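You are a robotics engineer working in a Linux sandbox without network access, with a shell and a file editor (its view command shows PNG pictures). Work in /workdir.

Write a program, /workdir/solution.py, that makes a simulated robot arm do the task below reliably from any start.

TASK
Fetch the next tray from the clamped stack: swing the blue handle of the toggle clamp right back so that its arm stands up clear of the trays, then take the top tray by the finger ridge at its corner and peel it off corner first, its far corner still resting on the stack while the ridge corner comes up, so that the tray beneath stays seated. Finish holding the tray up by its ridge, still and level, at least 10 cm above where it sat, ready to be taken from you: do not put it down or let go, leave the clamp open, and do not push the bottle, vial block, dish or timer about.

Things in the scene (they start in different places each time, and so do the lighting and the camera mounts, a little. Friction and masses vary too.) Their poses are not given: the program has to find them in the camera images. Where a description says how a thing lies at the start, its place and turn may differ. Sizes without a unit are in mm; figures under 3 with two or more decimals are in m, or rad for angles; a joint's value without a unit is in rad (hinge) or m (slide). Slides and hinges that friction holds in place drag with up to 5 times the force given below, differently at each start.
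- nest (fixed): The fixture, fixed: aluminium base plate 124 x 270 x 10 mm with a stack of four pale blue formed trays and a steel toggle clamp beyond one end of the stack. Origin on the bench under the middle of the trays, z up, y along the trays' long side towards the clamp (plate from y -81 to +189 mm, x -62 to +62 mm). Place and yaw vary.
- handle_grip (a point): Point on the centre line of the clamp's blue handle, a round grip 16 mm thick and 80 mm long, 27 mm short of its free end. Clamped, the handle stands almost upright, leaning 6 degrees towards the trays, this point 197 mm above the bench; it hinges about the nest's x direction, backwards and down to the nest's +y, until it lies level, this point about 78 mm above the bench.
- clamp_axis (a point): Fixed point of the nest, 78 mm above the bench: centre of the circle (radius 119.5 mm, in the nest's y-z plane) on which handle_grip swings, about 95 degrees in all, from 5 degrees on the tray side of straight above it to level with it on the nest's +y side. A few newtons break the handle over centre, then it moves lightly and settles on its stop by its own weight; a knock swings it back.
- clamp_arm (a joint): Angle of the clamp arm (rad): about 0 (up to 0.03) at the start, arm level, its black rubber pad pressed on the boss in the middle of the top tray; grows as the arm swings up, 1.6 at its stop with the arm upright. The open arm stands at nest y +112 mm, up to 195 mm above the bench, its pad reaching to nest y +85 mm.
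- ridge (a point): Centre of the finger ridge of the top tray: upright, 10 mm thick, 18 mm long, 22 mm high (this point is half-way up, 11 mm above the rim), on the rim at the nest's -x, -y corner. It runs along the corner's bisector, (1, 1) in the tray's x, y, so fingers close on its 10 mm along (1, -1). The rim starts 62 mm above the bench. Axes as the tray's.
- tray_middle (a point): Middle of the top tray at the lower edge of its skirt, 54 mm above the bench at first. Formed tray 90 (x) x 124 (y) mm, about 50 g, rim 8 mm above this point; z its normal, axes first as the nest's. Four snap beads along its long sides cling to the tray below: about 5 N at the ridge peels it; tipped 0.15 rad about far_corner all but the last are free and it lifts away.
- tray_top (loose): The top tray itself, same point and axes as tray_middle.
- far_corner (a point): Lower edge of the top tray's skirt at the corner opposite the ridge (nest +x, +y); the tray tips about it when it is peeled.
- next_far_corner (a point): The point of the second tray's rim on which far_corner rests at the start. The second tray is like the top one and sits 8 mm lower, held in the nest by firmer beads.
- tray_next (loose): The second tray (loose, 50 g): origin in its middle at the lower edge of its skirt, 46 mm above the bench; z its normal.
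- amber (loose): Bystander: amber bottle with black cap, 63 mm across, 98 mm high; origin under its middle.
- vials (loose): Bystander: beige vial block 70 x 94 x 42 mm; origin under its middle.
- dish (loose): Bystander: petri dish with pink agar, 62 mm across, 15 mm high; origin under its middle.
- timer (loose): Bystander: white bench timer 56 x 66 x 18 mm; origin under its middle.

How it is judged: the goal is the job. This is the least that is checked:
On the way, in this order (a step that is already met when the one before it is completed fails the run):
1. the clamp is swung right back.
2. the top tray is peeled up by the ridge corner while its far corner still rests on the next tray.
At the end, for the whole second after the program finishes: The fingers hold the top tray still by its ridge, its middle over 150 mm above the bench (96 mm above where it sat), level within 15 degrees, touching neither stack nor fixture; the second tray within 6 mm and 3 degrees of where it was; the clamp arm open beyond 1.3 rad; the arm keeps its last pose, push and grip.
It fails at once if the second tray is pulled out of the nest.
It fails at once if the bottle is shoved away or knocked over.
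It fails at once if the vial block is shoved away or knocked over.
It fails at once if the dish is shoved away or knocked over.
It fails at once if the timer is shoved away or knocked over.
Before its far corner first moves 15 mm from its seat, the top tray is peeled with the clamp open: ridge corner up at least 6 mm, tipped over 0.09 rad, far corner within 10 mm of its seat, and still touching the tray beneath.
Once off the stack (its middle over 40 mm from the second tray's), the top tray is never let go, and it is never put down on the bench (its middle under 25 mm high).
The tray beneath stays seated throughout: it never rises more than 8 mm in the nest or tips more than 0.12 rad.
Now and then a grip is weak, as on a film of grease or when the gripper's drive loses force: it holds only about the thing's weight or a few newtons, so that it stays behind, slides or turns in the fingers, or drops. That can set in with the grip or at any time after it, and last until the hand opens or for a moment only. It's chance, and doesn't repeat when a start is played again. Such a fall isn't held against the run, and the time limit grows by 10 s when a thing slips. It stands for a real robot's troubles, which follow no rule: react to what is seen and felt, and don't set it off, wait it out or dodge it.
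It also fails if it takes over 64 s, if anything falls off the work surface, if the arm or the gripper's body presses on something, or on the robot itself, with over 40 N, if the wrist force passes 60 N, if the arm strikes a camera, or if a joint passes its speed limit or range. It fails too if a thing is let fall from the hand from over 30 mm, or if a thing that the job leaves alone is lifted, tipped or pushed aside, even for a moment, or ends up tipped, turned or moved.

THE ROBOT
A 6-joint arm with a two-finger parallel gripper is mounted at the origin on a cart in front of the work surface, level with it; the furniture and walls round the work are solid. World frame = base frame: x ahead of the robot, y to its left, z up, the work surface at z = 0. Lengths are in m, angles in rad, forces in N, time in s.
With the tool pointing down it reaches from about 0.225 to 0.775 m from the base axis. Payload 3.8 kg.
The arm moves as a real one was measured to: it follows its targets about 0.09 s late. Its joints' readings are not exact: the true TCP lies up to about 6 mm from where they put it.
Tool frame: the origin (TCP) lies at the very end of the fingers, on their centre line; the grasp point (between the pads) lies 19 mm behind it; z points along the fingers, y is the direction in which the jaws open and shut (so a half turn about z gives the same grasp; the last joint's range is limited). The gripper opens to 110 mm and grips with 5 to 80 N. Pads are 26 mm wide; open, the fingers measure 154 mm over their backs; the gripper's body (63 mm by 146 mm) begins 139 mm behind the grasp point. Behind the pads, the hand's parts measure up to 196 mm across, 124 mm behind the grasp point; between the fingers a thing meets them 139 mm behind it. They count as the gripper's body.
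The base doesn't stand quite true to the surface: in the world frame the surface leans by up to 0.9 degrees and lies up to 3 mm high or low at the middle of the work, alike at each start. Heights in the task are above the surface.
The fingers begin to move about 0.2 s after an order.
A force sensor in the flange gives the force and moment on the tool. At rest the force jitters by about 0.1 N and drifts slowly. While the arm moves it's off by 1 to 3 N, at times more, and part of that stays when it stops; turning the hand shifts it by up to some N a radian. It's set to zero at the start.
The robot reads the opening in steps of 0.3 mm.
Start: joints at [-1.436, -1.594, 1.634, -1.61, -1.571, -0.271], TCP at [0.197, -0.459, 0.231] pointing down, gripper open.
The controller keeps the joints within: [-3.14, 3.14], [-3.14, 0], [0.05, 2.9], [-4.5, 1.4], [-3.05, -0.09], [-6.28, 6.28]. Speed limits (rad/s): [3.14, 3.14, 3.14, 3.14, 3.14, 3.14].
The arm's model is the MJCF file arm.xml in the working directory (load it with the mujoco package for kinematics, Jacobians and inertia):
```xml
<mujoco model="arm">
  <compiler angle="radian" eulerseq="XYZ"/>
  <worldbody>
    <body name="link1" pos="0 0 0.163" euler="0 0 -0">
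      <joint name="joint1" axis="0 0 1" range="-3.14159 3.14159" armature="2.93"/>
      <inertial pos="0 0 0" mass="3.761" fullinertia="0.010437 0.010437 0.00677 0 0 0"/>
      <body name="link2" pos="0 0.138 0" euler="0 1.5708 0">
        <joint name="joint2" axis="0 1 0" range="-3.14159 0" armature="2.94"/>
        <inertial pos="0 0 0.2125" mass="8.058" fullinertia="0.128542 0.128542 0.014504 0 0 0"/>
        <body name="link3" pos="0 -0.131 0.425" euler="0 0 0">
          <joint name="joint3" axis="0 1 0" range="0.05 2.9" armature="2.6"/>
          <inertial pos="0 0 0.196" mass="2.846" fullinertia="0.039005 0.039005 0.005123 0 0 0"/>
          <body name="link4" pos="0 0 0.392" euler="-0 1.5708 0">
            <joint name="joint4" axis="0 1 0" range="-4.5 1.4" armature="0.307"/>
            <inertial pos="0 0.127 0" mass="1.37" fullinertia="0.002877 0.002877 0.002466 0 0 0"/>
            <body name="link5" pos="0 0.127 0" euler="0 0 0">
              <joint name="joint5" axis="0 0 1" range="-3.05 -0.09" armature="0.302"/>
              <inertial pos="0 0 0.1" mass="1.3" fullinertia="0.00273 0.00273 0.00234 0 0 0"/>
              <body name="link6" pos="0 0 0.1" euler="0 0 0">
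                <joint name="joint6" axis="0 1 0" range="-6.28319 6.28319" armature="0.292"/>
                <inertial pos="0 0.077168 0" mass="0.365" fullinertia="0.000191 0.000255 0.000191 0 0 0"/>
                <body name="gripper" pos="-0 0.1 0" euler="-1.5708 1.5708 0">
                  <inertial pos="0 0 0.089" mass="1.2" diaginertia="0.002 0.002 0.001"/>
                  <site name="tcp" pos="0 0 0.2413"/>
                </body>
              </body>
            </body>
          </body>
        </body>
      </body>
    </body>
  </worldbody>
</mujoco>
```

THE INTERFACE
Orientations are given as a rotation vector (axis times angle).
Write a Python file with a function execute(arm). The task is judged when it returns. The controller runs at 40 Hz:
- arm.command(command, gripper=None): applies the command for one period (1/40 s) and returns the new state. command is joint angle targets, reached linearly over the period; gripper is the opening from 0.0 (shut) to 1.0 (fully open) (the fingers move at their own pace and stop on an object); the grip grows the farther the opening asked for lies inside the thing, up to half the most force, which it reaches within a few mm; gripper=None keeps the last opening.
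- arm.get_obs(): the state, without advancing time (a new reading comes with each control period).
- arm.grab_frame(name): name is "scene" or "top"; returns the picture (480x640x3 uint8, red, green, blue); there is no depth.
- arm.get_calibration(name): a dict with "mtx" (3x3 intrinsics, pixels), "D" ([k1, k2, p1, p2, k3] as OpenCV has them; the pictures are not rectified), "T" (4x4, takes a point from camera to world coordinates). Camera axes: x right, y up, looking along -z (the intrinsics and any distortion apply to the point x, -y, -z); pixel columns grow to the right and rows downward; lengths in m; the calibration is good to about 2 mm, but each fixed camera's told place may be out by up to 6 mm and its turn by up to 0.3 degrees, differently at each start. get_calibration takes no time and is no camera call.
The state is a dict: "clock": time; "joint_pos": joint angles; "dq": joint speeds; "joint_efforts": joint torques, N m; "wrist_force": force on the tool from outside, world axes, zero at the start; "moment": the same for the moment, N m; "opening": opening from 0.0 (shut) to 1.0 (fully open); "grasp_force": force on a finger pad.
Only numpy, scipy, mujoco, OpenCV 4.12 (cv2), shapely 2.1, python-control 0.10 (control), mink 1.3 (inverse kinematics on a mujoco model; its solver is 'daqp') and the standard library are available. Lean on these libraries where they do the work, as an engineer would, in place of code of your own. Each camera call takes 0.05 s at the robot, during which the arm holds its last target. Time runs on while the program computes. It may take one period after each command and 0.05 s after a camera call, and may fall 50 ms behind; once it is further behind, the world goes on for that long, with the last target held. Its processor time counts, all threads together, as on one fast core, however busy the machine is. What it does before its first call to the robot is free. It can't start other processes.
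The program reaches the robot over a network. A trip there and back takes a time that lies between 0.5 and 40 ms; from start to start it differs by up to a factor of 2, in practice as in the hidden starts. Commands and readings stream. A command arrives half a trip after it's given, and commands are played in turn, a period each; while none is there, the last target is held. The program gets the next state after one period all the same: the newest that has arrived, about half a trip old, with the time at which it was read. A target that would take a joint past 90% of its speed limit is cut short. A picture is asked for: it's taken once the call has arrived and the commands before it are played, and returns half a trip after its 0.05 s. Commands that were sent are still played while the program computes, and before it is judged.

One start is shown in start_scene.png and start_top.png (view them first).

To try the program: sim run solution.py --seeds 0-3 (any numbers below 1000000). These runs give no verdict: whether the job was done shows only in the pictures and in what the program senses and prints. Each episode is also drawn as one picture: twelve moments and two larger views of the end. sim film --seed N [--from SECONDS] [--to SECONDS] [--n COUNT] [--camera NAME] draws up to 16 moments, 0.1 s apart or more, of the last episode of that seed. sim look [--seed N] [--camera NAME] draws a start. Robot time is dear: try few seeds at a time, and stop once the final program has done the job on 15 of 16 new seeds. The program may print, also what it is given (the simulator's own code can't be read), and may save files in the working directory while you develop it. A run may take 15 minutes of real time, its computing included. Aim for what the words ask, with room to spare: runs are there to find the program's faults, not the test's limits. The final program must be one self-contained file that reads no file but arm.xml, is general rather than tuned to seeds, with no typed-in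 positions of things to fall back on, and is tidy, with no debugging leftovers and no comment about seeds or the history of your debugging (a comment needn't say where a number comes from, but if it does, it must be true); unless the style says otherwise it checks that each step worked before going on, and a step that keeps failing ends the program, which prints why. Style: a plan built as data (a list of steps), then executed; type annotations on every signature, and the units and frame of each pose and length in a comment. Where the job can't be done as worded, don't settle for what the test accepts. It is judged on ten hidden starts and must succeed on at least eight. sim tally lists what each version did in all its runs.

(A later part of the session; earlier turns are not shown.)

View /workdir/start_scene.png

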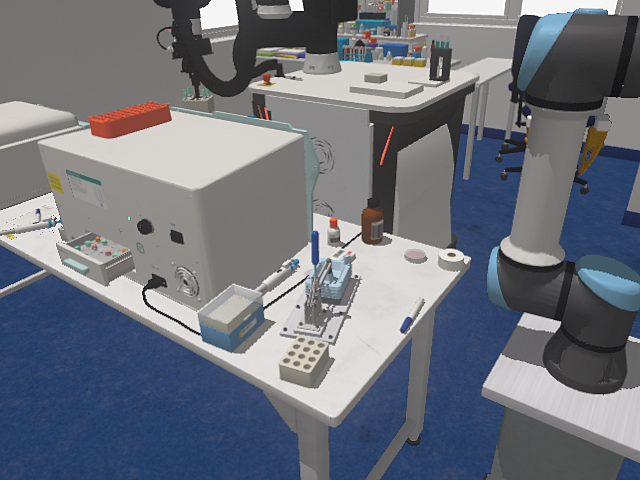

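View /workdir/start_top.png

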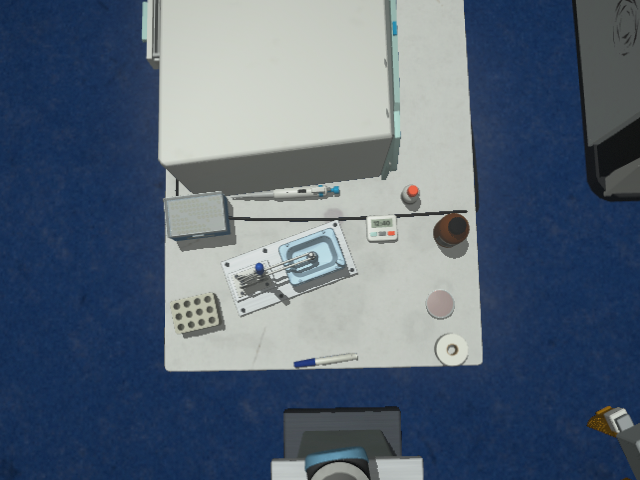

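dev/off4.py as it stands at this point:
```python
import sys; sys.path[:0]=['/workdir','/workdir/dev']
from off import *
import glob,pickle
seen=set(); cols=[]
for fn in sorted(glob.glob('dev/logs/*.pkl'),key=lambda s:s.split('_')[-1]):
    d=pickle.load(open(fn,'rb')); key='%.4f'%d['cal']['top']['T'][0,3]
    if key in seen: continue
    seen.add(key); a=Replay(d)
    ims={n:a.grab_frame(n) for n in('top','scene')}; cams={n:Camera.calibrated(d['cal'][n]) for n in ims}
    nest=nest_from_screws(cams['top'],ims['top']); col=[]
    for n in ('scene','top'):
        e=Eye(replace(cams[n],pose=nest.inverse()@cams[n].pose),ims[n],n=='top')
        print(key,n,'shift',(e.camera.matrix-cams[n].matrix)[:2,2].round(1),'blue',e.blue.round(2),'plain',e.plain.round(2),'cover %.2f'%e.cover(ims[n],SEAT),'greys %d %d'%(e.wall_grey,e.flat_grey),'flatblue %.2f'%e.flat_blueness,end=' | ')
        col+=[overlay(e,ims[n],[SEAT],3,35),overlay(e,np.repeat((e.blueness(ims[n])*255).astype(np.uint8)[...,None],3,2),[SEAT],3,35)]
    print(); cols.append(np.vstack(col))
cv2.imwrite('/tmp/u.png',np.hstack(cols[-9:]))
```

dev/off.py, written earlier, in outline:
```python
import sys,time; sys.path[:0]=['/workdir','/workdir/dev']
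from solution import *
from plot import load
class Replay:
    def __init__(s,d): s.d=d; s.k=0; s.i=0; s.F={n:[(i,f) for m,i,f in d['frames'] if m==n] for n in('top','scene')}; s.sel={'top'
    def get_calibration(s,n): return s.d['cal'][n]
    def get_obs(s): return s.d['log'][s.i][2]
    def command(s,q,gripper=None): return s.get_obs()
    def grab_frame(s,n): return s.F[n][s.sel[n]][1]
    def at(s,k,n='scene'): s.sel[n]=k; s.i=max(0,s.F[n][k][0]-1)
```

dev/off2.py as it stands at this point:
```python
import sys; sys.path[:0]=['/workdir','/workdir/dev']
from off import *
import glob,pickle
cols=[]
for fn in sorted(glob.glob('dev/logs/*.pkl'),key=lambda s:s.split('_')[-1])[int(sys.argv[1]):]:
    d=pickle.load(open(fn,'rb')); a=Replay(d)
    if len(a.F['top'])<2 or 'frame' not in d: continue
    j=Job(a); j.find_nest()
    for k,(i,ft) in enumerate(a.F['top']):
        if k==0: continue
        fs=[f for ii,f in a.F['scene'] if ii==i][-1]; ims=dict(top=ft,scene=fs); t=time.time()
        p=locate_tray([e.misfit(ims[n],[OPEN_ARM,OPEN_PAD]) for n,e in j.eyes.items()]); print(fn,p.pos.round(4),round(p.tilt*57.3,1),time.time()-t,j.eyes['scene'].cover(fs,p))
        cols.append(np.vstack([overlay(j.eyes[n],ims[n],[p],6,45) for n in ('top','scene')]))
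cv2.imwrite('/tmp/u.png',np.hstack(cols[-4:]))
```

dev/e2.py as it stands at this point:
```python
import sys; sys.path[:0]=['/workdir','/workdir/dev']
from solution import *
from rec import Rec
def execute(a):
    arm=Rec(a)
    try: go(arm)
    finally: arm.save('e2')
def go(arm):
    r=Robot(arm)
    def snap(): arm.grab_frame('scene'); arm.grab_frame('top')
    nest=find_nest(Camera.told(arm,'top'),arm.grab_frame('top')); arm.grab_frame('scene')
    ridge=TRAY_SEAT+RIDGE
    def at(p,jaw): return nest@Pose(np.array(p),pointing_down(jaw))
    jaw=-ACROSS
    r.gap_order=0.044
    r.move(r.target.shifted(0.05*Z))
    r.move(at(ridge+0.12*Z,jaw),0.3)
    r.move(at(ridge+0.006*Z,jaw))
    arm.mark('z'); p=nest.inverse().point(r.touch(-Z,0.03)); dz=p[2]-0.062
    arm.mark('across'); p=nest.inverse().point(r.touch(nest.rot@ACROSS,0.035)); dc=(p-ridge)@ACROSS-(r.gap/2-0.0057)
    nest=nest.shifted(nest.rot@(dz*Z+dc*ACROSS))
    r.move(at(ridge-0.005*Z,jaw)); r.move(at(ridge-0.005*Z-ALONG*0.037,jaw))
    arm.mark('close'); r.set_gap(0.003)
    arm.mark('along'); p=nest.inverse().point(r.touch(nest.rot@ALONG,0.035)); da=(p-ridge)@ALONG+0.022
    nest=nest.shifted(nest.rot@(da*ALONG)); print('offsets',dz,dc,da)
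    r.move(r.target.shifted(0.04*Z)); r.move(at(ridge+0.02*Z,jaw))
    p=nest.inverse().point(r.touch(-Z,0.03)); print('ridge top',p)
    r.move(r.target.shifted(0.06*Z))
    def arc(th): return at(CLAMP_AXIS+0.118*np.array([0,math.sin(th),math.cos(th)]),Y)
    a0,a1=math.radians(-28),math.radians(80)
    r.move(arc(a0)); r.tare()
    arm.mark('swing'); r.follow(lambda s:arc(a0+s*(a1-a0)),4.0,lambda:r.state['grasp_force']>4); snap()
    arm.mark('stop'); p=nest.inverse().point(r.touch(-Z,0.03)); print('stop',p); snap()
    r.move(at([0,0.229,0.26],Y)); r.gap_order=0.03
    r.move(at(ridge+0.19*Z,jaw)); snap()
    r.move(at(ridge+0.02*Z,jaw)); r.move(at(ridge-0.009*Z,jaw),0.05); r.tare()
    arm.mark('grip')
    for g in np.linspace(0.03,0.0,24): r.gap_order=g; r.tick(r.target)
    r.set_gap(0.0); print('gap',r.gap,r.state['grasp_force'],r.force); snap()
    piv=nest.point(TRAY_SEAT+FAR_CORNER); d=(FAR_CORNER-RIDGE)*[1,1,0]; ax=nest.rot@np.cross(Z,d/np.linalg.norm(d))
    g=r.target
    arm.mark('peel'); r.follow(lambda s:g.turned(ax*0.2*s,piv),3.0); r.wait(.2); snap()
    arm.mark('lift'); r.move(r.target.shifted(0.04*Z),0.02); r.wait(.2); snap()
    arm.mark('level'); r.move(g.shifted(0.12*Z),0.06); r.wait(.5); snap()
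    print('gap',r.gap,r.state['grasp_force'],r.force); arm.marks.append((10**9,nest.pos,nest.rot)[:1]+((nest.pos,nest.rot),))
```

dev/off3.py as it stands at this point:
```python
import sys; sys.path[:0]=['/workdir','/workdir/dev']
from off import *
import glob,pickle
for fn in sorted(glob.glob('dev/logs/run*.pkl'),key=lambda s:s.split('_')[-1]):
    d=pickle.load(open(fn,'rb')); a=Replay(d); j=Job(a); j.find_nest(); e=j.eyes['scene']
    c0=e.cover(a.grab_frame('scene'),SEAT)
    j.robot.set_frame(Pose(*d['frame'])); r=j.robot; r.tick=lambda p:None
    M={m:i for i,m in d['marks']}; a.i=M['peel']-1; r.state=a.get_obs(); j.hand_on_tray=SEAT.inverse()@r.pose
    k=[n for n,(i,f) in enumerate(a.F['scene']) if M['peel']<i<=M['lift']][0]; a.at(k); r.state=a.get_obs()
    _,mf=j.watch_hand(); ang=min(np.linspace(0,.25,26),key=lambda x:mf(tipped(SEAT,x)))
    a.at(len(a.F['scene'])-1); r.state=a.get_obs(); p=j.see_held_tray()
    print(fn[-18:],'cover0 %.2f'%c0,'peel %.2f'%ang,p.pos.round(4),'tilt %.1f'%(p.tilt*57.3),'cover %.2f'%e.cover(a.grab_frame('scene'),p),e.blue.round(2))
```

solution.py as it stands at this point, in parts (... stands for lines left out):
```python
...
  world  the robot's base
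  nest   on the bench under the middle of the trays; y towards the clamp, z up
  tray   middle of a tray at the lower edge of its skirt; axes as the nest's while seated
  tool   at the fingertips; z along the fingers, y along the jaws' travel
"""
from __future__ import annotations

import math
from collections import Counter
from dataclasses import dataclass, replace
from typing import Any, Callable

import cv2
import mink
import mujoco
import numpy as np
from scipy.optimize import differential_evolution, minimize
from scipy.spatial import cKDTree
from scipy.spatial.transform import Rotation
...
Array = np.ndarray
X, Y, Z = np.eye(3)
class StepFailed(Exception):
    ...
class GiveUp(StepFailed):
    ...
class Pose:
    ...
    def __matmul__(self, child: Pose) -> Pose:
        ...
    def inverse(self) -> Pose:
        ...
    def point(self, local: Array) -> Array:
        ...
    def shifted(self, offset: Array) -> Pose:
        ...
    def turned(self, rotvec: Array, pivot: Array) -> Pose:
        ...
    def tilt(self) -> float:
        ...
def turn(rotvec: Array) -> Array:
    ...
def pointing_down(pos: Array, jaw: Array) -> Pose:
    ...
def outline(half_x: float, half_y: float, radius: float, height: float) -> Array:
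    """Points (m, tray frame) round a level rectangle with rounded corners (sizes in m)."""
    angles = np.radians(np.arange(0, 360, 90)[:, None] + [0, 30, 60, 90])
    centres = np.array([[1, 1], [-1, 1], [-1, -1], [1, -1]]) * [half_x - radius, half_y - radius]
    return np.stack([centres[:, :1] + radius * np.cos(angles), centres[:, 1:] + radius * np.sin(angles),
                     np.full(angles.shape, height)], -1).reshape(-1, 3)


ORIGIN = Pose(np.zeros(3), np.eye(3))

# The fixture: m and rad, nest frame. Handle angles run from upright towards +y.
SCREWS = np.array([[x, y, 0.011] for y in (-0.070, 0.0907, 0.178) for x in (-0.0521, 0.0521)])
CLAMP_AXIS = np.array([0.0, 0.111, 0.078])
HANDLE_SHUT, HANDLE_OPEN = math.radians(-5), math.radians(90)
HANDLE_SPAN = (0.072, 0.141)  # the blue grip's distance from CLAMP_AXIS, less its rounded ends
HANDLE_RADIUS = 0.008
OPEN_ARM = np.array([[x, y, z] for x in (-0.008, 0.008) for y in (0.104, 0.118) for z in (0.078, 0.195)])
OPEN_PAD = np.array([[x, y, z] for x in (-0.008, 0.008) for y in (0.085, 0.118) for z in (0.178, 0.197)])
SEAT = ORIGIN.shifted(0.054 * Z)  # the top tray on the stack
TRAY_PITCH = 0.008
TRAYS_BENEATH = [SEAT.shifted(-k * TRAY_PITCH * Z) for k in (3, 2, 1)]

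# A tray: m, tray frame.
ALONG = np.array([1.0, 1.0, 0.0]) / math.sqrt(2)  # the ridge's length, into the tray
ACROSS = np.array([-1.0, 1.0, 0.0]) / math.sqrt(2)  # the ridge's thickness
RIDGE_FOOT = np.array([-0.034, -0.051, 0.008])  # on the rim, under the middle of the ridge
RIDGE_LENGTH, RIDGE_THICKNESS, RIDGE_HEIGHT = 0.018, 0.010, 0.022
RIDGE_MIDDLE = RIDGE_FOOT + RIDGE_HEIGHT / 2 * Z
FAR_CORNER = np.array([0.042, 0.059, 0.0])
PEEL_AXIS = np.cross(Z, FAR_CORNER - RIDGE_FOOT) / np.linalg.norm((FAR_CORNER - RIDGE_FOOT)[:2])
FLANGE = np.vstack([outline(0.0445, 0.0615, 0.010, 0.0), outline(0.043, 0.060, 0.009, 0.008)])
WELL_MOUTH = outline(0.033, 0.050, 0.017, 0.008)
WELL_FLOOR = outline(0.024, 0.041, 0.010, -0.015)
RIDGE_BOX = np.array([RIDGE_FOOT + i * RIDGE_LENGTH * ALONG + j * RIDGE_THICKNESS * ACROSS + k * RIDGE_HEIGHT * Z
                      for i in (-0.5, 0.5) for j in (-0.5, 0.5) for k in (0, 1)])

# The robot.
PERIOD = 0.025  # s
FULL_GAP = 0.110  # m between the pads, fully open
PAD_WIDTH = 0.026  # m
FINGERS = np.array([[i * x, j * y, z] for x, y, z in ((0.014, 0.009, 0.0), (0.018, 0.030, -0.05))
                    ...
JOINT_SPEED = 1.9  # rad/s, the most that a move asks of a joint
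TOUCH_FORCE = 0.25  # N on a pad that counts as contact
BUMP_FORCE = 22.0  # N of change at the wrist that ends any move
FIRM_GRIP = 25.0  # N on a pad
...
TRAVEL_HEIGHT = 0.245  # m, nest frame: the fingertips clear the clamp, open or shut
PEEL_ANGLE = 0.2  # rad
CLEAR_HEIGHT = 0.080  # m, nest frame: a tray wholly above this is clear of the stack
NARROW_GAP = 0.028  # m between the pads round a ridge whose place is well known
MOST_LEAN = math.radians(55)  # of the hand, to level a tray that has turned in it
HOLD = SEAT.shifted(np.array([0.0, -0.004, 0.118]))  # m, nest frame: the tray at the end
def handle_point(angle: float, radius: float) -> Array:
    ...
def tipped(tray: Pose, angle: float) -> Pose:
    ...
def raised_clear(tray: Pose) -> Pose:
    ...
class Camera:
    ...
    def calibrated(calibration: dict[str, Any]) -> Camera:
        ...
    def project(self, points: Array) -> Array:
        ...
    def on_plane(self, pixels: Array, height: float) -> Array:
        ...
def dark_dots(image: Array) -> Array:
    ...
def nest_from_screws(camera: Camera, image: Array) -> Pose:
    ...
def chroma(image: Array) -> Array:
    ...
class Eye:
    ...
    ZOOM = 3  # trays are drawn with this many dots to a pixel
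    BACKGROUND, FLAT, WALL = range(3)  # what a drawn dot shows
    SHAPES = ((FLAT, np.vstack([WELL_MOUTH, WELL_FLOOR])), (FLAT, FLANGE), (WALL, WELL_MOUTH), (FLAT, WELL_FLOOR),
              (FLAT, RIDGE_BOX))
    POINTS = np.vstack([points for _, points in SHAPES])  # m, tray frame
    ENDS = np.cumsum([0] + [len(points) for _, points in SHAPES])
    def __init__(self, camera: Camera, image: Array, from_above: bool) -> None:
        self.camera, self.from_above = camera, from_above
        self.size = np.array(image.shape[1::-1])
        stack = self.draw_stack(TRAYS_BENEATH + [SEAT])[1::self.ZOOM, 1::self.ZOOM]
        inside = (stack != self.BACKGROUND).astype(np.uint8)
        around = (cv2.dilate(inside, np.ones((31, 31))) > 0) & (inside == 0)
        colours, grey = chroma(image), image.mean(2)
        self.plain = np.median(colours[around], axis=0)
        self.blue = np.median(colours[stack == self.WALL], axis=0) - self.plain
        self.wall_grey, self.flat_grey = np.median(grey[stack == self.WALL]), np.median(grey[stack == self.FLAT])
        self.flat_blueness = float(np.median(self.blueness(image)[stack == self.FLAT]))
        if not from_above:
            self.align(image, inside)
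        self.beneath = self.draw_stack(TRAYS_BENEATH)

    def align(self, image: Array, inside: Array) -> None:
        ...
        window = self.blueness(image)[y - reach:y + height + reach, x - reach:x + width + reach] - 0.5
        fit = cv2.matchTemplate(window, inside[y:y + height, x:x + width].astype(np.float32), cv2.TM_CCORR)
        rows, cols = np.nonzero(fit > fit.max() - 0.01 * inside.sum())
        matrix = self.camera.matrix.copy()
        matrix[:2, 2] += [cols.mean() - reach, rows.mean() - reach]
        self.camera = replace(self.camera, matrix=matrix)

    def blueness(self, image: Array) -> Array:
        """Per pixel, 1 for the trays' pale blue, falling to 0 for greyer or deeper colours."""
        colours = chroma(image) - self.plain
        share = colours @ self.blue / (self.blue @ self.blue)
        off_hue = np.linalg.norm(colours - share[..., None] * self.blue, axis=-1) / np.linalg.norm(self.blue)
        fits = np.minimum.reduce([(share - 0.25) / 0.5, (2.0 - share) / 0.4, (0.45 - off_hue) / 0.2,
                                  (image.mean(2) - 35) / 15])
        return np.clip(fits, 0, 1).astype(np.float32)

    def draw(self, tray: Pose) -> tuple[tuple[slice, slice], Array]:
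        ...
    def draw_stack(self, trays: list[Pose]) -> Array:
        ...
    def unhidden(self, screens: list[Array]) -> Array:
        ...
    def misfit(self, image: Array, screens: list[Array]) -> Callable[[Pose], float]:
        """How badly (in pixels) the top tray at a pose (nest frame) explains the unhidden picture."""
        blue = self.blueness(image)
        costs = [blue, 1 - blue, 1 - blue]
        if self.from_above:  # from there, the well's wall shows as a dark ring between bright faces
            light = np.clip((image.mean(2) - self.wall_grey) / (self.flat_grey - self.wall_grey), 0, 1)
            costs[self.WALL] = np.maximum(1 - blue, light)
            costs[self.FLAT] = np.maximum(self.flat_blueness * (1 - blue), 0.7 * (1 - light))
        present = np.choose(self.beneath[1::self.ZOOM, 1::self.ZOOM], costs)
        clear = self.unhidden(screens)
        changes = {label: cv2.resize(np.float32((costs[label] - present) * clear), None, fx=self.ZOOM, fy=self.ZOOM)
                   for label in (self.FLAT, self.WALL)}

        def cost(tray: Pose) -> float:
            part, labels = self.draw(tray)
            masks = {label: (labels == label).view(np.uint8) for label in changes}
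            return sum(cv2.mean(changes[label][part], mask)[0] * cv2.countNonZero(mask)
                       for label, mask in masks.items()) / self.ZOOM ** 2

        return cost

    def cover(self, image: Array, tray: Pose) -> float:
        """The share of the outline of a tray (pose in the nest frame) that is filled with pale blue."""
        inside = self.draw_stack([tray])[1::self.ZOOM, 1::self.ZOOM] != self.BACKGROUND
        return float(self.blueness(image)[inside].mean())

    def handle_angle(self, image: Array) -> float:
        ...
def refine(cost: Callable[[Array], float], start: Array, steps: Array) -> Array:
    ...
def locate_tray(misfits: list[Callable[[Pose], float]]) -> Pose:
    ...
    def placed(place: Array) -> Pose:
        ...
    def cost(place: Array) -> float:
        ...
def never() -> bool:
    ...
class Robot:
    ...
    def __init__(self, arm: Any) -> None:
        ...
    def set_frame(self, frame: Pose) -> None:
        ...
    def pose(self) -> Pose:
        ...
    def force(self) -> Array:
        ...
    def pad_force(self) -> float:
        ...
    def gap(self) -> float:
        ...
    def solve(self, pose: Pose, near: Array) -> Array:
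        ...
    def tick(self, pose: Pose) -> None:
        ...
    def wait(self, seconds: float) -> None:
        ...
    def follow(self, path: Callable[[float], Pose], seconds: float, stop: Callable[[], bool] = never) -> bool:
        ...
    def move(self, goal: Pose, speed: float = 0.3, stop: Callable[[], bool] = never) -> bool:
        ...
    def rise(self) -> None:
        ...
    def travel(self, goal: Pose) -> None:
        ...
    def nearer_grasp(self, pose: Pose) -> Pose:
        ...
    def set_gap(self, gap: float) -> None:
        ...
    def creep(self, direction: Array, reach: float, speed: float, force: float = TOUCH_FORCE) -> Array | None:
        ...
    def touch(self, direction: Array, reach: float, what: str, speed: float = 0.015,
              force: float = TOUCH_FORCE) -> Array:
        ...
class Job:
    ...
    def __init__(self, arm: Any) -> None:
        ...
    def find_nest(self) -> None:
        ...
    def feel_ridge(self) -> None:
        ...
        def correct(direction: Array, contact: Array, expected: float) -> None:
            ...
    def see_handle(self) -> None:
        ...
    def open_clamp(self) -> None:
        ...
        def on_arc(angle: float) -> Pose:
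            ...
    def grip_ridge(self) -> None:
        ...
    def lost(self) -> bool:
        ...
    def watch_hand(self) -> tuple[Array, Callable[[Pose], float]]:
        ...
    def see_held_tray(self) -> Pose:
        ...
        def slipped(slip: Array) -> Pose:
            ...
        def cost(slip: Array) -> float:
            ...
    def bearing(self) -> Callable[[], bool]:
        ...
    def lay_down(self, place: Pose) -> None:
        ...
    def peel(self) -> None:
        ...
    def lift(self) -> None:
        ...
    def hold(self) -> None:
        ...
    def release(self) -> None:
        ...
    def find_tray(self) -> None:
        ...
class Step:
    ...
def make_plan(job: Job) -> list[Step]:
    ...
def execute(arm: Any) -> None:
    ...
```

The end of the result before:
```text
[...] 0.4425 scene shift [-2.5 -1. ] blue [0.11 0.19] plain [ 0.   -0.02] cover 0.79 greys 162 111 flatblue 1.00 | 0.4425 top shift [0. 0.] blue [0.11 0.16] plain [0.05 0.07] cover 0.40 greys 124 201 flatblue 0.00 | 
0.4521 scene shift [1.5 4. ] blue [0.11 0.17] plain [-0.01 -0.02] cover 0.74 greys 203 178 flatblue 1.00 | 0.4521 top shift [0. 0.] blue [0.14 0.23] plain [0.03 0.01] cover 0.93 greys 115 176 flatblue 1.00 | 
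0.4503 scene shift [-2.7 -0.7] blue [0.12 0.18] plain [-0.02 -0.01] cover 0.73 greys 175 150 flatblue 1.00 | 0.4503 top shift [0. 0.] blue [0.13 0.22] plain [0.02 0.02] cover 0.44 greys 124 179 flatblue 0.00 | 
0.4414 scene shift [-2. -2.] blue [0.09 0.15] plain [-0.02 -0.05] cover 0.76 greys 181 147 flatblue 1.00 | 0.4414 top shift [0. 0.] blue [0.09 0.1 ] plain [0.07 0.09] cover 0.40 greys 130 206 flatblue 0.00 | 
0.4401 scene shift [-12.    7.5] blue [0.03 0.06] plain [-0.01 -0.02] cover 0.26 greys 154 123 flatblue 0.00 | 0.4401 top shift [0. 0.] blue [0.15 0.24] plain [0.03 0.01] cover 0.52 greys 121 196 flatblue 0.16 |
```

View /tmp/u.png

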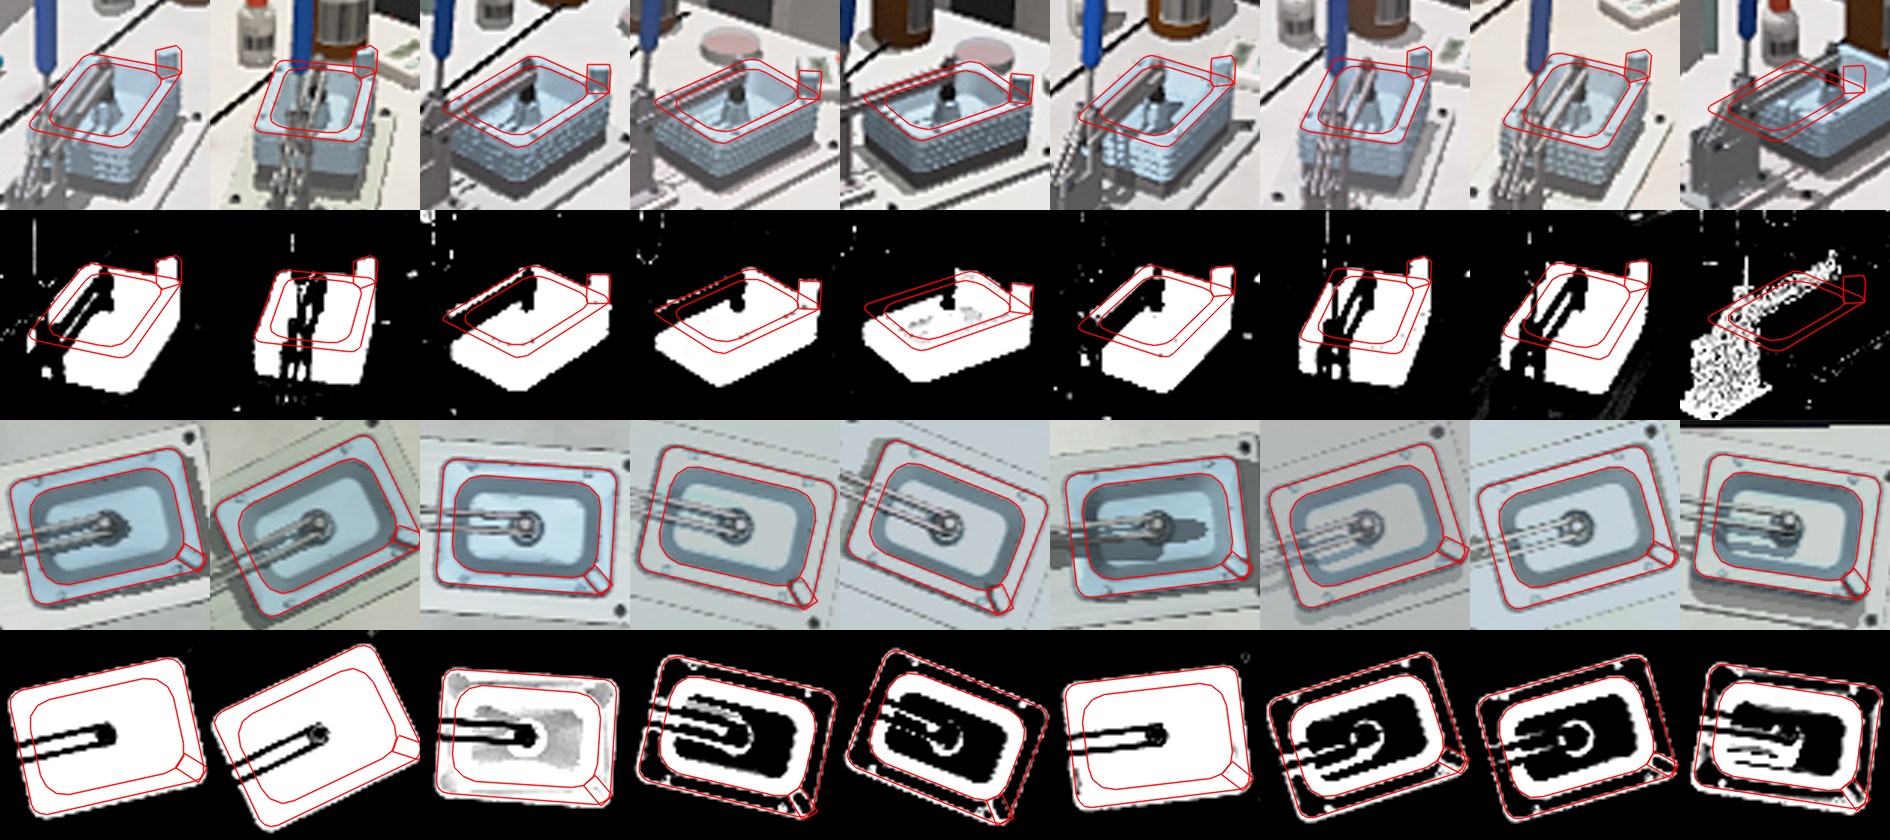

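```bash
cd /workdir && python - <<'E'
s=open('solution.py').read()
a=s.index("        stack = self.draw_stack(TRAYS_BENEATH + [SEAT])"); b=s.index("    def blueness")
s=s[:a]+'''        stack = self.per_pixel(self.draw_stack(FULL_STACK))
        inside = stack != self.BACKGROUND
        around = (cv2.dilate(inside.astype(np.uint8), np.ones((31, 31))) > 0) & ~inside
        colours, grey = chroma(image), image.mean(2)
        ranked = colours[inside][np.argsort(colours[inside][:, 1])]  # the clamp and glare first, the handle last
        self.plain = np.median(colours[around], axis=0)
        self.blue = np.median(ranked[int(0.6 * len(ranked)):int(0.85 * len(ranked))], axis=0) - self.plain
        self.wall_grey, self.flat_grey = np.median(grey[stack == self.WALL]), np.median(grey[stack == self.FLAT])
        blue = self.blueness(image)
        self.flat_blueness = float(np.median(blue[stack == self.FLAT]))  # glare can bleach the level faces
        if not from_above:
            self.align(blue, 12)
            self.align(blue, 3)
        self.beneath = self.per_pixel(self.draw_stack(TRAYS_BENEATH))

    def per_pixel(self, dots: Array) -> Array:
        return dots[self.ZOOM // 2::self.ZOOM, self.ZOOM // 2::self.ZOOM]

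    def align(self, blue: Array, reach: int) -> None:
        """Shift the picture's centre by up to reach pixels, to lay the drawn stack on the one seen."""
        inside = (self.draw_stack(FULL_STACK) != self.BACKGROUND).astype(np.float32)
        inside = cv2.resize(inside, tuple(self.size), interpolation=cv2.INTER_AREA)
        x, y, width, height = cv2.boundingRect(np.uint8(inside > 0))
        evidence = (blue - 0.5) * self.unhidden([SHUT_ARM])
        fit = cv2.matchTemplate(evidence[y - reach:y + height + reach, x - reach:x + width + reach],
                                inside[y:y + height, x:x + width], cv2.TM_CCORR)
        weight = np.clip(fit - fit.max() + 0.015 * inside.sum(), 0, None)
        rows, cols = np.indices(fit.shape) - reach
        matrix = self.camera.matrix.copy()
        matrix[:2, 2] += [np.average(cols, weights=weight), np.average(rows, weights=weight)]
        self.camera = replace(self.camera, matrix=matrix)

'''+s[b:]
s=s.replace("np.choose(self.beneath[1::self.ZOOM, 1::self.ZOOM], costs)","np.choose(self.beneath, costs)")
s=s.replace("self.draw_stack([tray])[1::self.ZOOM, 1::self.ZOOM]","self.per_pixel(self.draw_stack([tray]))")
s=s.replace('''OPEN_ARM = np.array([[x, y, z] for x in (-0.008, 0.008) for y in (0.104, 0.118) for z in (0.078, 0.195)])
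OPEN_PAD = np.array([[x, y, z] for x in (-0.008, 0.008) for y in (0.085, 0.118) for z in (0.178, 0.197)])
''','''SHUT_ARM = box((-0.010, 0.010), (-0.010, 0.130), (0.068, 0.098))  # these three hide trays from the cameras
OPEN_ARM = box((-0.008, 0.008), (0.104, 0.118), (0.078, 0.195))
OPEN_PAD = box((-0.008, 0.008), (0.085, 0.118), (0.178, 0.197))
''')
s=s.replace('''ORIGIN = Pose(''','''def box(*extents: tuple[float, float]) -> Array:
    """The corners (m) of a box with these extents along x, y and z."""
    return np.array(list(itertools.product(*extents)))


ORIGIN = Pose(''').replace("import math\n","import itertools\nimport math\n")
s=s.replace('''for k in (3, 2, 1)]
''','''for k in (3, 2, 1)]
FULL_STACK = [*TRAYS_BENEATH, SEAT]
''')
s=s.replace('''RIDGE_BOX = np.array([RIDGE_FOOT + i * RIDGE_LENGTH * ALONG + j * RIDGE_THICKNESS * ACROSS + k * RIDGE_HEIGHT * Z
                      for i in (-0.5, 0.5) for j in (-0.5, 0.5) for k in (0, 1)])''','''RIDGE_BOX = RIDGE_FOOT + box((-0.5, 0.5), (-0.5, 0.5), (0, 1)) @ [RIDGE_LENGTH * ALONG, RIDGE_THICKNESS * ACROSS,
                                                                 RIDGE_HEIGHT * Z]''')
open('solution.py','w').write(s)
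t=open('dev/off2.py').read().replace("if len(a.F['top'])<2 or","if not d['log'] or len(a.F['top'])<2 or"); open('dev/off2.py','w').write(t)
E
python dev/off3.py; python dev/off2.py -6; python dev/off4.py
```

View /tmp/u.png

```text
_1799218385.78.pkl cover0 0.75 peel 0.19 [-0.0002 -0.0043  0.1732] tilt 0.3 cover 0.88 [0.14 0.23]
_1799218386.71.pkl cover0 0.74 peel 0.17 [-0.0003 -0.0045  0.1717] tilt 1.1 cover 0.88 [0.12 0.2 ]
_1799218386.76.pkl cover0 0.77 peel 0.18 [ 0.0003 -0.0039  0.1725] tilt 1.6 cover 0.86 [0.11 0.2 ]
_1799218389.03.pkl cover0 0.73 peel 0.20 [-0.0012 -0.0054  0.1733] tilt 0.5 cover 0.86 [0.14 0.23]
dev/logs/inj_1799218568.95.pkl [-0.0006 -0.0035  0.0603] 8.8 0.8574340343475342 0.9807986617088318
dev/logs/inj_1799218569.25.pkl [-0.0138 -0.0121  0.0662] 4.6 0.9312105178833008 0.9727455973625183
dev/logs/inj_1799218578.19.pkl [0.0002 0.0005 0.052 ] 1.4 0.8912553787231445 0.953910768032074
dev/logs/inj_1799218885.38.pkl [-0.0336 -0.0296  0.0683] 1.8 0.8866240978240967 0.9746615886688232
0.4662 scene shift [3.9 1.5] blue [0.12 0.2 ] plain [-0.01 -0.01] cover 0.73 greys 186 169 flatblue 1.00 | 0.4662 top shift [0. 0.] blue [0.15 0.25] plain [0.03 0.  ] cover 0.94 greys 120 181 flatblue 1.00 | 
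0.4660 scene shift [-1.  -0.4] blue [0.13 0.21] plain [-0.02 -0.06] cover 0.74 greys 162 139 flatblue 1.00 | 0.4660 top shift [0. 0.] blue [0.14 0.25] plain [ 0.02 -0.04] cover 0.94 greys 116 179 flatblue 1.00 | 
0.4674 scene shift [-2.6  0.1] blue [0.14 0.23] plain [-0.01 -0.01] cover 0.75 greys 167 138 flatblue 1.00 | 0.4674 top shift [0. 0.] blue [0.14 0.24] plain [0.03 0.03] cover 0.88 greys 121 202 flatblue 0.99 | 
0.4682 scene shift [-2.2 -1.7] blue [0.12 0.2 ] plain [-0.02 -0.03] cover 0.74 greys 173 134 flatblue 1.00 | 0.4682 top shift [0. 0.] blue [0.13 0.2 ] plain [0.04 0.04] cover 0.47 greys 128 193 flatblue 0.00 | 
0.4425 scene shift [-2.7 -1.4] blue [0.11 0.2 ] plain [ 0.   -0.02] cover 0.77 greys 162 111 flatblue 1.00 | 0.4425 top shift [0. 0.] blue [0.1  0.14] plain [0.05 0.07] cover 0.42 greys 124 201 flatblue 0.00 | 
0.4521 scene shift [1.  4.4] blue [0.14 0.23] plain [-0.01 -0.02] cover 0.73 greys 203 178 flatblue 1.00 | 0.4521 top shift [0. 0.] blue [0.14 0.23] plain [0.03 0.01] cover 0.93 greys 115 176 flatblue 1.00 | 
0.4503 scene shift [-2.5 -0.6] blue [0.12 0.21] plain [-0.02 -0.01] cover 0.73 greys 175 150 flatblue 1.00 | 0.4503 top shift [0. 0.] blue [0.12 0.21] plain [0.02 0.02] cover 0.45 greys 124 179 flatblue 0.00 | 
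0.4414 scene shift [-2.  -1.9] blue [0.1  0.17] plain [-0.02 -0.05] cover 0.75 greys 181 147 flatblue 1.00 | 0.4414 top shift [0. 0.] blue [0.07 0.09] plain [0.07 0.09] cover 0.43 greys 130 206 flatblue 0.00 | 
0.4401 scene shift [3.1 1.9] blue [0.14 0.24] plain [-0.01 -0.02] cover 0.76 greys 154 123 flatblue 1.00 | 0.4401 top shift [0. 0.] blue [0.15 0.23] plain [0.03 0.01] cover 0.53 greys 121 196 flatblue 0.19 |
```

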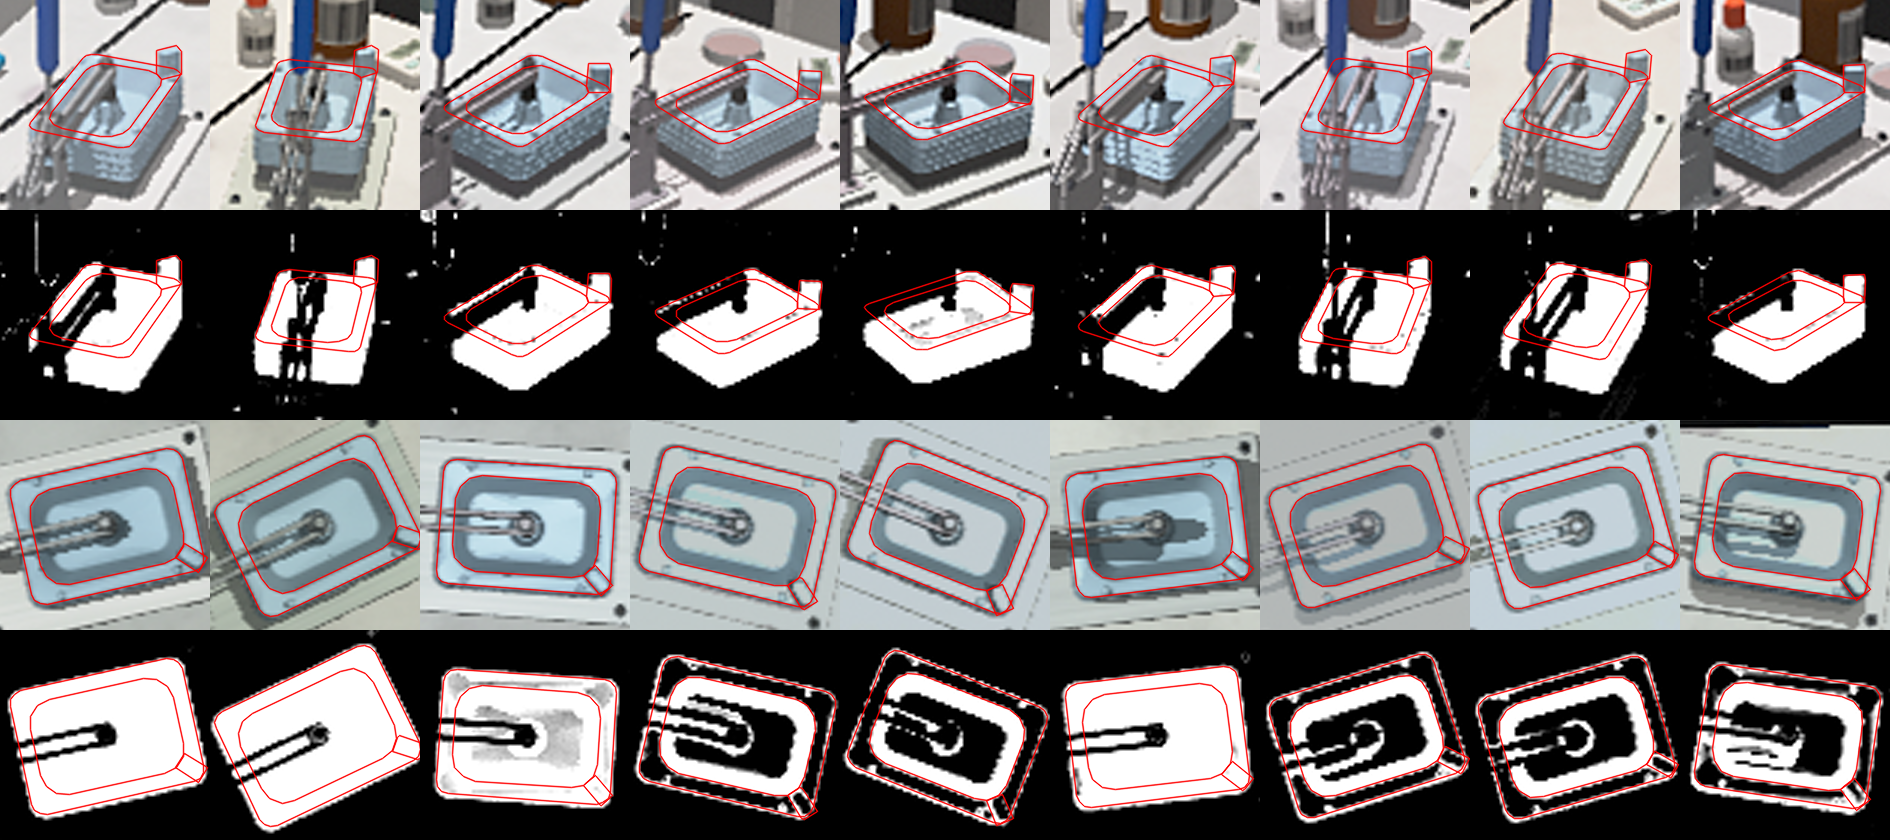

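```bash
cd /workdir && mkdir -p dev/starts && cat > dev/probe2.py <<'E'
import pickle, time
def execute(arm):
    d=dict(frames=[(n,0,arm.grab_frame(n)) for n in("top","scene")],cal={n:arm.get_calibration(n) for n in("top","scene")},log=[])
    pickle.dump(d,open(f"dev/starts/s_{time.time():.3f}.pkl","wb"))
E
sim run dev/probe2.py --seeds 10-39 | tail -2
cat > dev/off5.py <<'E'
import sys; sys.path[:0]=['/workdir','/workdir/dev']
from off import *
import glob,pickle
cols=[]
for fn in sorted(glob.glob('dev/starts/*.pkl')):
    d=pickle.load(open(fn,'rb')); a=Replay(d)
    ims={n:a.grab_frame(n) for n in('top','scene')}; cams={n:Camera.calibrated(d['cal'][n]) for n in ims}
    nest=nest_from_screws(cams['top'],ims['top'])
    px=cams['top'].project(nest.point(SCREWS)); miss=cKDTree(dark_dots(ims['top'])).query(px)[0]
    E={n:Eye(replace(cams[n],pose=nest.inverse()@cams[n].pose),ims[n],n=='top') for n in ims}; e=E['scene']; t=E['top']
    print(nest.pos[:2].round(3),'%4.0f'%np.degrees(np.arctan2(nest.rot[1,0],nest.rot[0,0])),'miss %.1f'%miss.max(),'shift',(e.camera.matrix-cams['scene'].matrix)[:2,2].round(1),'blue',e.blue.round(2),'cover %.2f'%e.cover(ims['scene'],SEAT),'handle %.0f'%np.degrees(e.handle_angle(ims['scene'])),'top',t.blue.round(2),'%d %d'%(t.wall_grey,t.flat_grey),'end',nest.point(handle_point(1.57,.115))[:2].round(2))
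    cols.append(np.vstack([overlay(e,ims['scene'],[SEAT],3,32),overlay(e,np.repeat((e.blueness(ims['scene'])*255).astype(np.uint8)[...,None],3,2),[SEAT],3,32)]))
cv2.imwrite('/tmp/u.png',np.vstack([np.hstack(cols[i:i+10]) for i in(0,10,20)]))
E
python dev/off5.py
```

View /tmp/u.png

```text
  peaks (forces smoothed over 0.04 s; joint_speed as a share of its limit): {'wrist_N': 0.04, 'joint_speed': 0.0}
30 run
[ 0.471 -0.006]  -15 miss 0.2 shift [-2.3 -0.5] blue [0.14 0.24] cover 0.76 handle -5 top [0.15 0.25] 95 157 end [0.53 0.21]
[0.522 0.013]  -22 miss 0.2 shift [ 1.4 -1.7] blue [0.14 0.23] cover 0.78 handle -5 top [0.15 0.24] 120 197 end [0.61 0.22]
[ 0.595 -0.055]   -6 miss 0.2 shift [ 0.5 -0.3] blue [0.11 0.18] cover 0.73 handle -5 top [0.13 0.19] 135 196 end [0.62 0.17]
[ 0.566 -0.088]   -8 miss 0.2 shift [ 3.  -0.1] blue [0.14 0.23] cover 0.74 handle -5 top [0.12 0.21] 127 191 end [0.6  0.14]
[ 0.582 -0.09 ]   -9 miss 0.3 shift [-0.8  0.1] blue [0.12 0.18] cover 0.74 handle -5 top [0.13 0.2 ] 124 180 end [0.62 0.13]
[0.496 0.012]  -20 miss 0.3 shift [2.4 0.9] blue [0.14 0.23] cover 0.76 handle -5 top [0.11 0.17] 136 202 end [0.57 0.22]
[ 0.51  -0.072]    8 miss 0.2 shift [-3.3  3.4] blue [0.13 0.22] cover 0.73 handle -5 top [0.14 0.22] 127 202 end [0.48 0.15]
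[0.492 0.003]    7 miss 0.2 shift [-4.3 -1.3] blue [0.12 0.2 ] cover 0.72 handle -5 top [0.1  0.18] 109 166 end [0.46 0.23]
[ 0.496 -0.052]   -1 miss 0.3 shift [2.6 1.1] blue [0.11 0.19] cover 0.73 handle -5 top [0.14 0.21] 117 178 end [0.5  0.17]
[0.549 0.028]   15 miss 0.4 shift [ 0.1 -1. ] blue [0.13 0.22] cover 0.73 handle -5 top [0.14 0.25] 79 158 end [0.49 0.25]
[ 0.546 -0.042]  -12 miss 0.3 shift [2.7 0.2] blue [0.14 0.23] cover 0.75 handle -5 top [0.13 0.22] 115 183 end [0.59 0.18]
[ 0.486 -0.069]  -26 miss 0.4 shift [ 2.1 -1.7] blue [0.14 0.23] cover 0.79 handle -5 top [0.14 0.23] 108 180 end [0.58 0.13]
[0.582 0.054]   24 miss 0.3 shift [1.3 3. ] blue [0.11 0.18] cover 0.73 handle -5 top [0.12 0.18] 130 201 end [0.49 0.26]
[ 0.467 -0.081]  -23 miss 0.2 shift [0.8 1.7] blue [0.14 0.21] cover 0.79 handle -5 top [0.15 0.25] 93 140 end [0.55 0.13]
[ 0.562 -0.069]   10 miss 0.2 shift [-1.  -0.9] blue [0.14 0.23] cover 0.63 handle -5 top [0.12 0.19] 124 188 end [0.52 0.15]
[0.556 0.052]   19 miss 0.4 shift [1.9 1.3] blue [0.14 0.23] cover 0.74 handle -5 top [0.13 0.22] 117 163 end [0.48 0.27]
[0.578 0.068]   26 miss 0.2 shift [-2.8  1.9] blue [0.14 0.24] cover 0.74 handle -5 top [0.13 0.22] 121 179 end [0.48 0.27]
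[ 0.536 -0.008]    6 miss 0.3 shift [-0.8  3.2] blue [0.13 0.22] cover 0.73 handle -5 top [0.15 0.23] 110 179 end [0.51 0.22]
[ 0.585 -0.026]   10 miss 0.4 shift [-0.8 -2.7] blue [0.13 0.22] cover 0.73 handle -5 top [0.16 0.25] 115 175 end [0.54 0.2 ]
[ 0.569 -0.093]  -12 miss 0.3 shift [1.2 2.4] blue [0.12 0.2 ] cover 0.74 handle -5 top [0.15 0.25] 115 189 end [0.62 0.13]
[0.528 0.022]   -2 miss 0.2 shift [-3.1 -0.6] blue [0.13 0.23] cover 0.72 handle -5 top [0.14 0.22] 109 169 end [0.54 0.25]
[ 0.624 -0.001]    7 miss 0.4 shift [ 2.1 -1. ] blue [0.12 0.19] cover 0.70 handle -5 top [0.14 0.23] 108 202 end [0.6  0.22]
[0.51  0.112]   -2 miss 0.5 shift [ 3.9 -2.5] blue [0.15 0.26] cover 0.68 handle -5 top [0.17 0.27] 120 177 end [0.52 0.34]
[0.544 0.047]    6 miss 0.4 shift [ 3.7 -0.5] blue [0.12 0.2 ] cover 0.73 handle -5 top [0.18 0.29] 122 181 end [0.52 0.27]
[ 0.47  -0.038]   -6 miss 0.1 shift [-4.7 -0.5] blue [0.1  0.17] cover 0.73 handle -5 top [0.09 0.15] 131 195 end [0.49 0.19]
[ 0.548 -0.063]   -3 miss 0.3 shift [ 1.8 -2.5] blue [0.13 0.22] cover 0.74 handle -5 top [0.11 0.17] 125 176 end [0.56 0.16]
[0.568 0.07 ]   16 miss 0.4 shift [ 1.6 -0.6] blue [0.12 0.2 ] cover 0.74 handle -5 top [0.15 0.25] 109 176 end [0.51 0.29]
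[ 0.513 -0.076]  -24 miss 0.2 shift [-1.8  1.3] blue [0.13 0.21] cover 0.81 handle -5 top [0.1  0.14] 123 182 end [0.61 0.13]
[ 0.623 -0.003]   10 miss 0.3 shift [ 4.3 -1.2] blue [0.13 0.22] cover 0.71 handle -5 top [0.12 0.19] 109 168 end [0.58 0.22]
[ 0.537 -0.06 ]    8 miss 0.1 shift [-0.2 -1.4] blue [0.11 0.19] cover 0.73 handle -5 top [0.13 0.21] 134 204 end [0.5  0.16]
```

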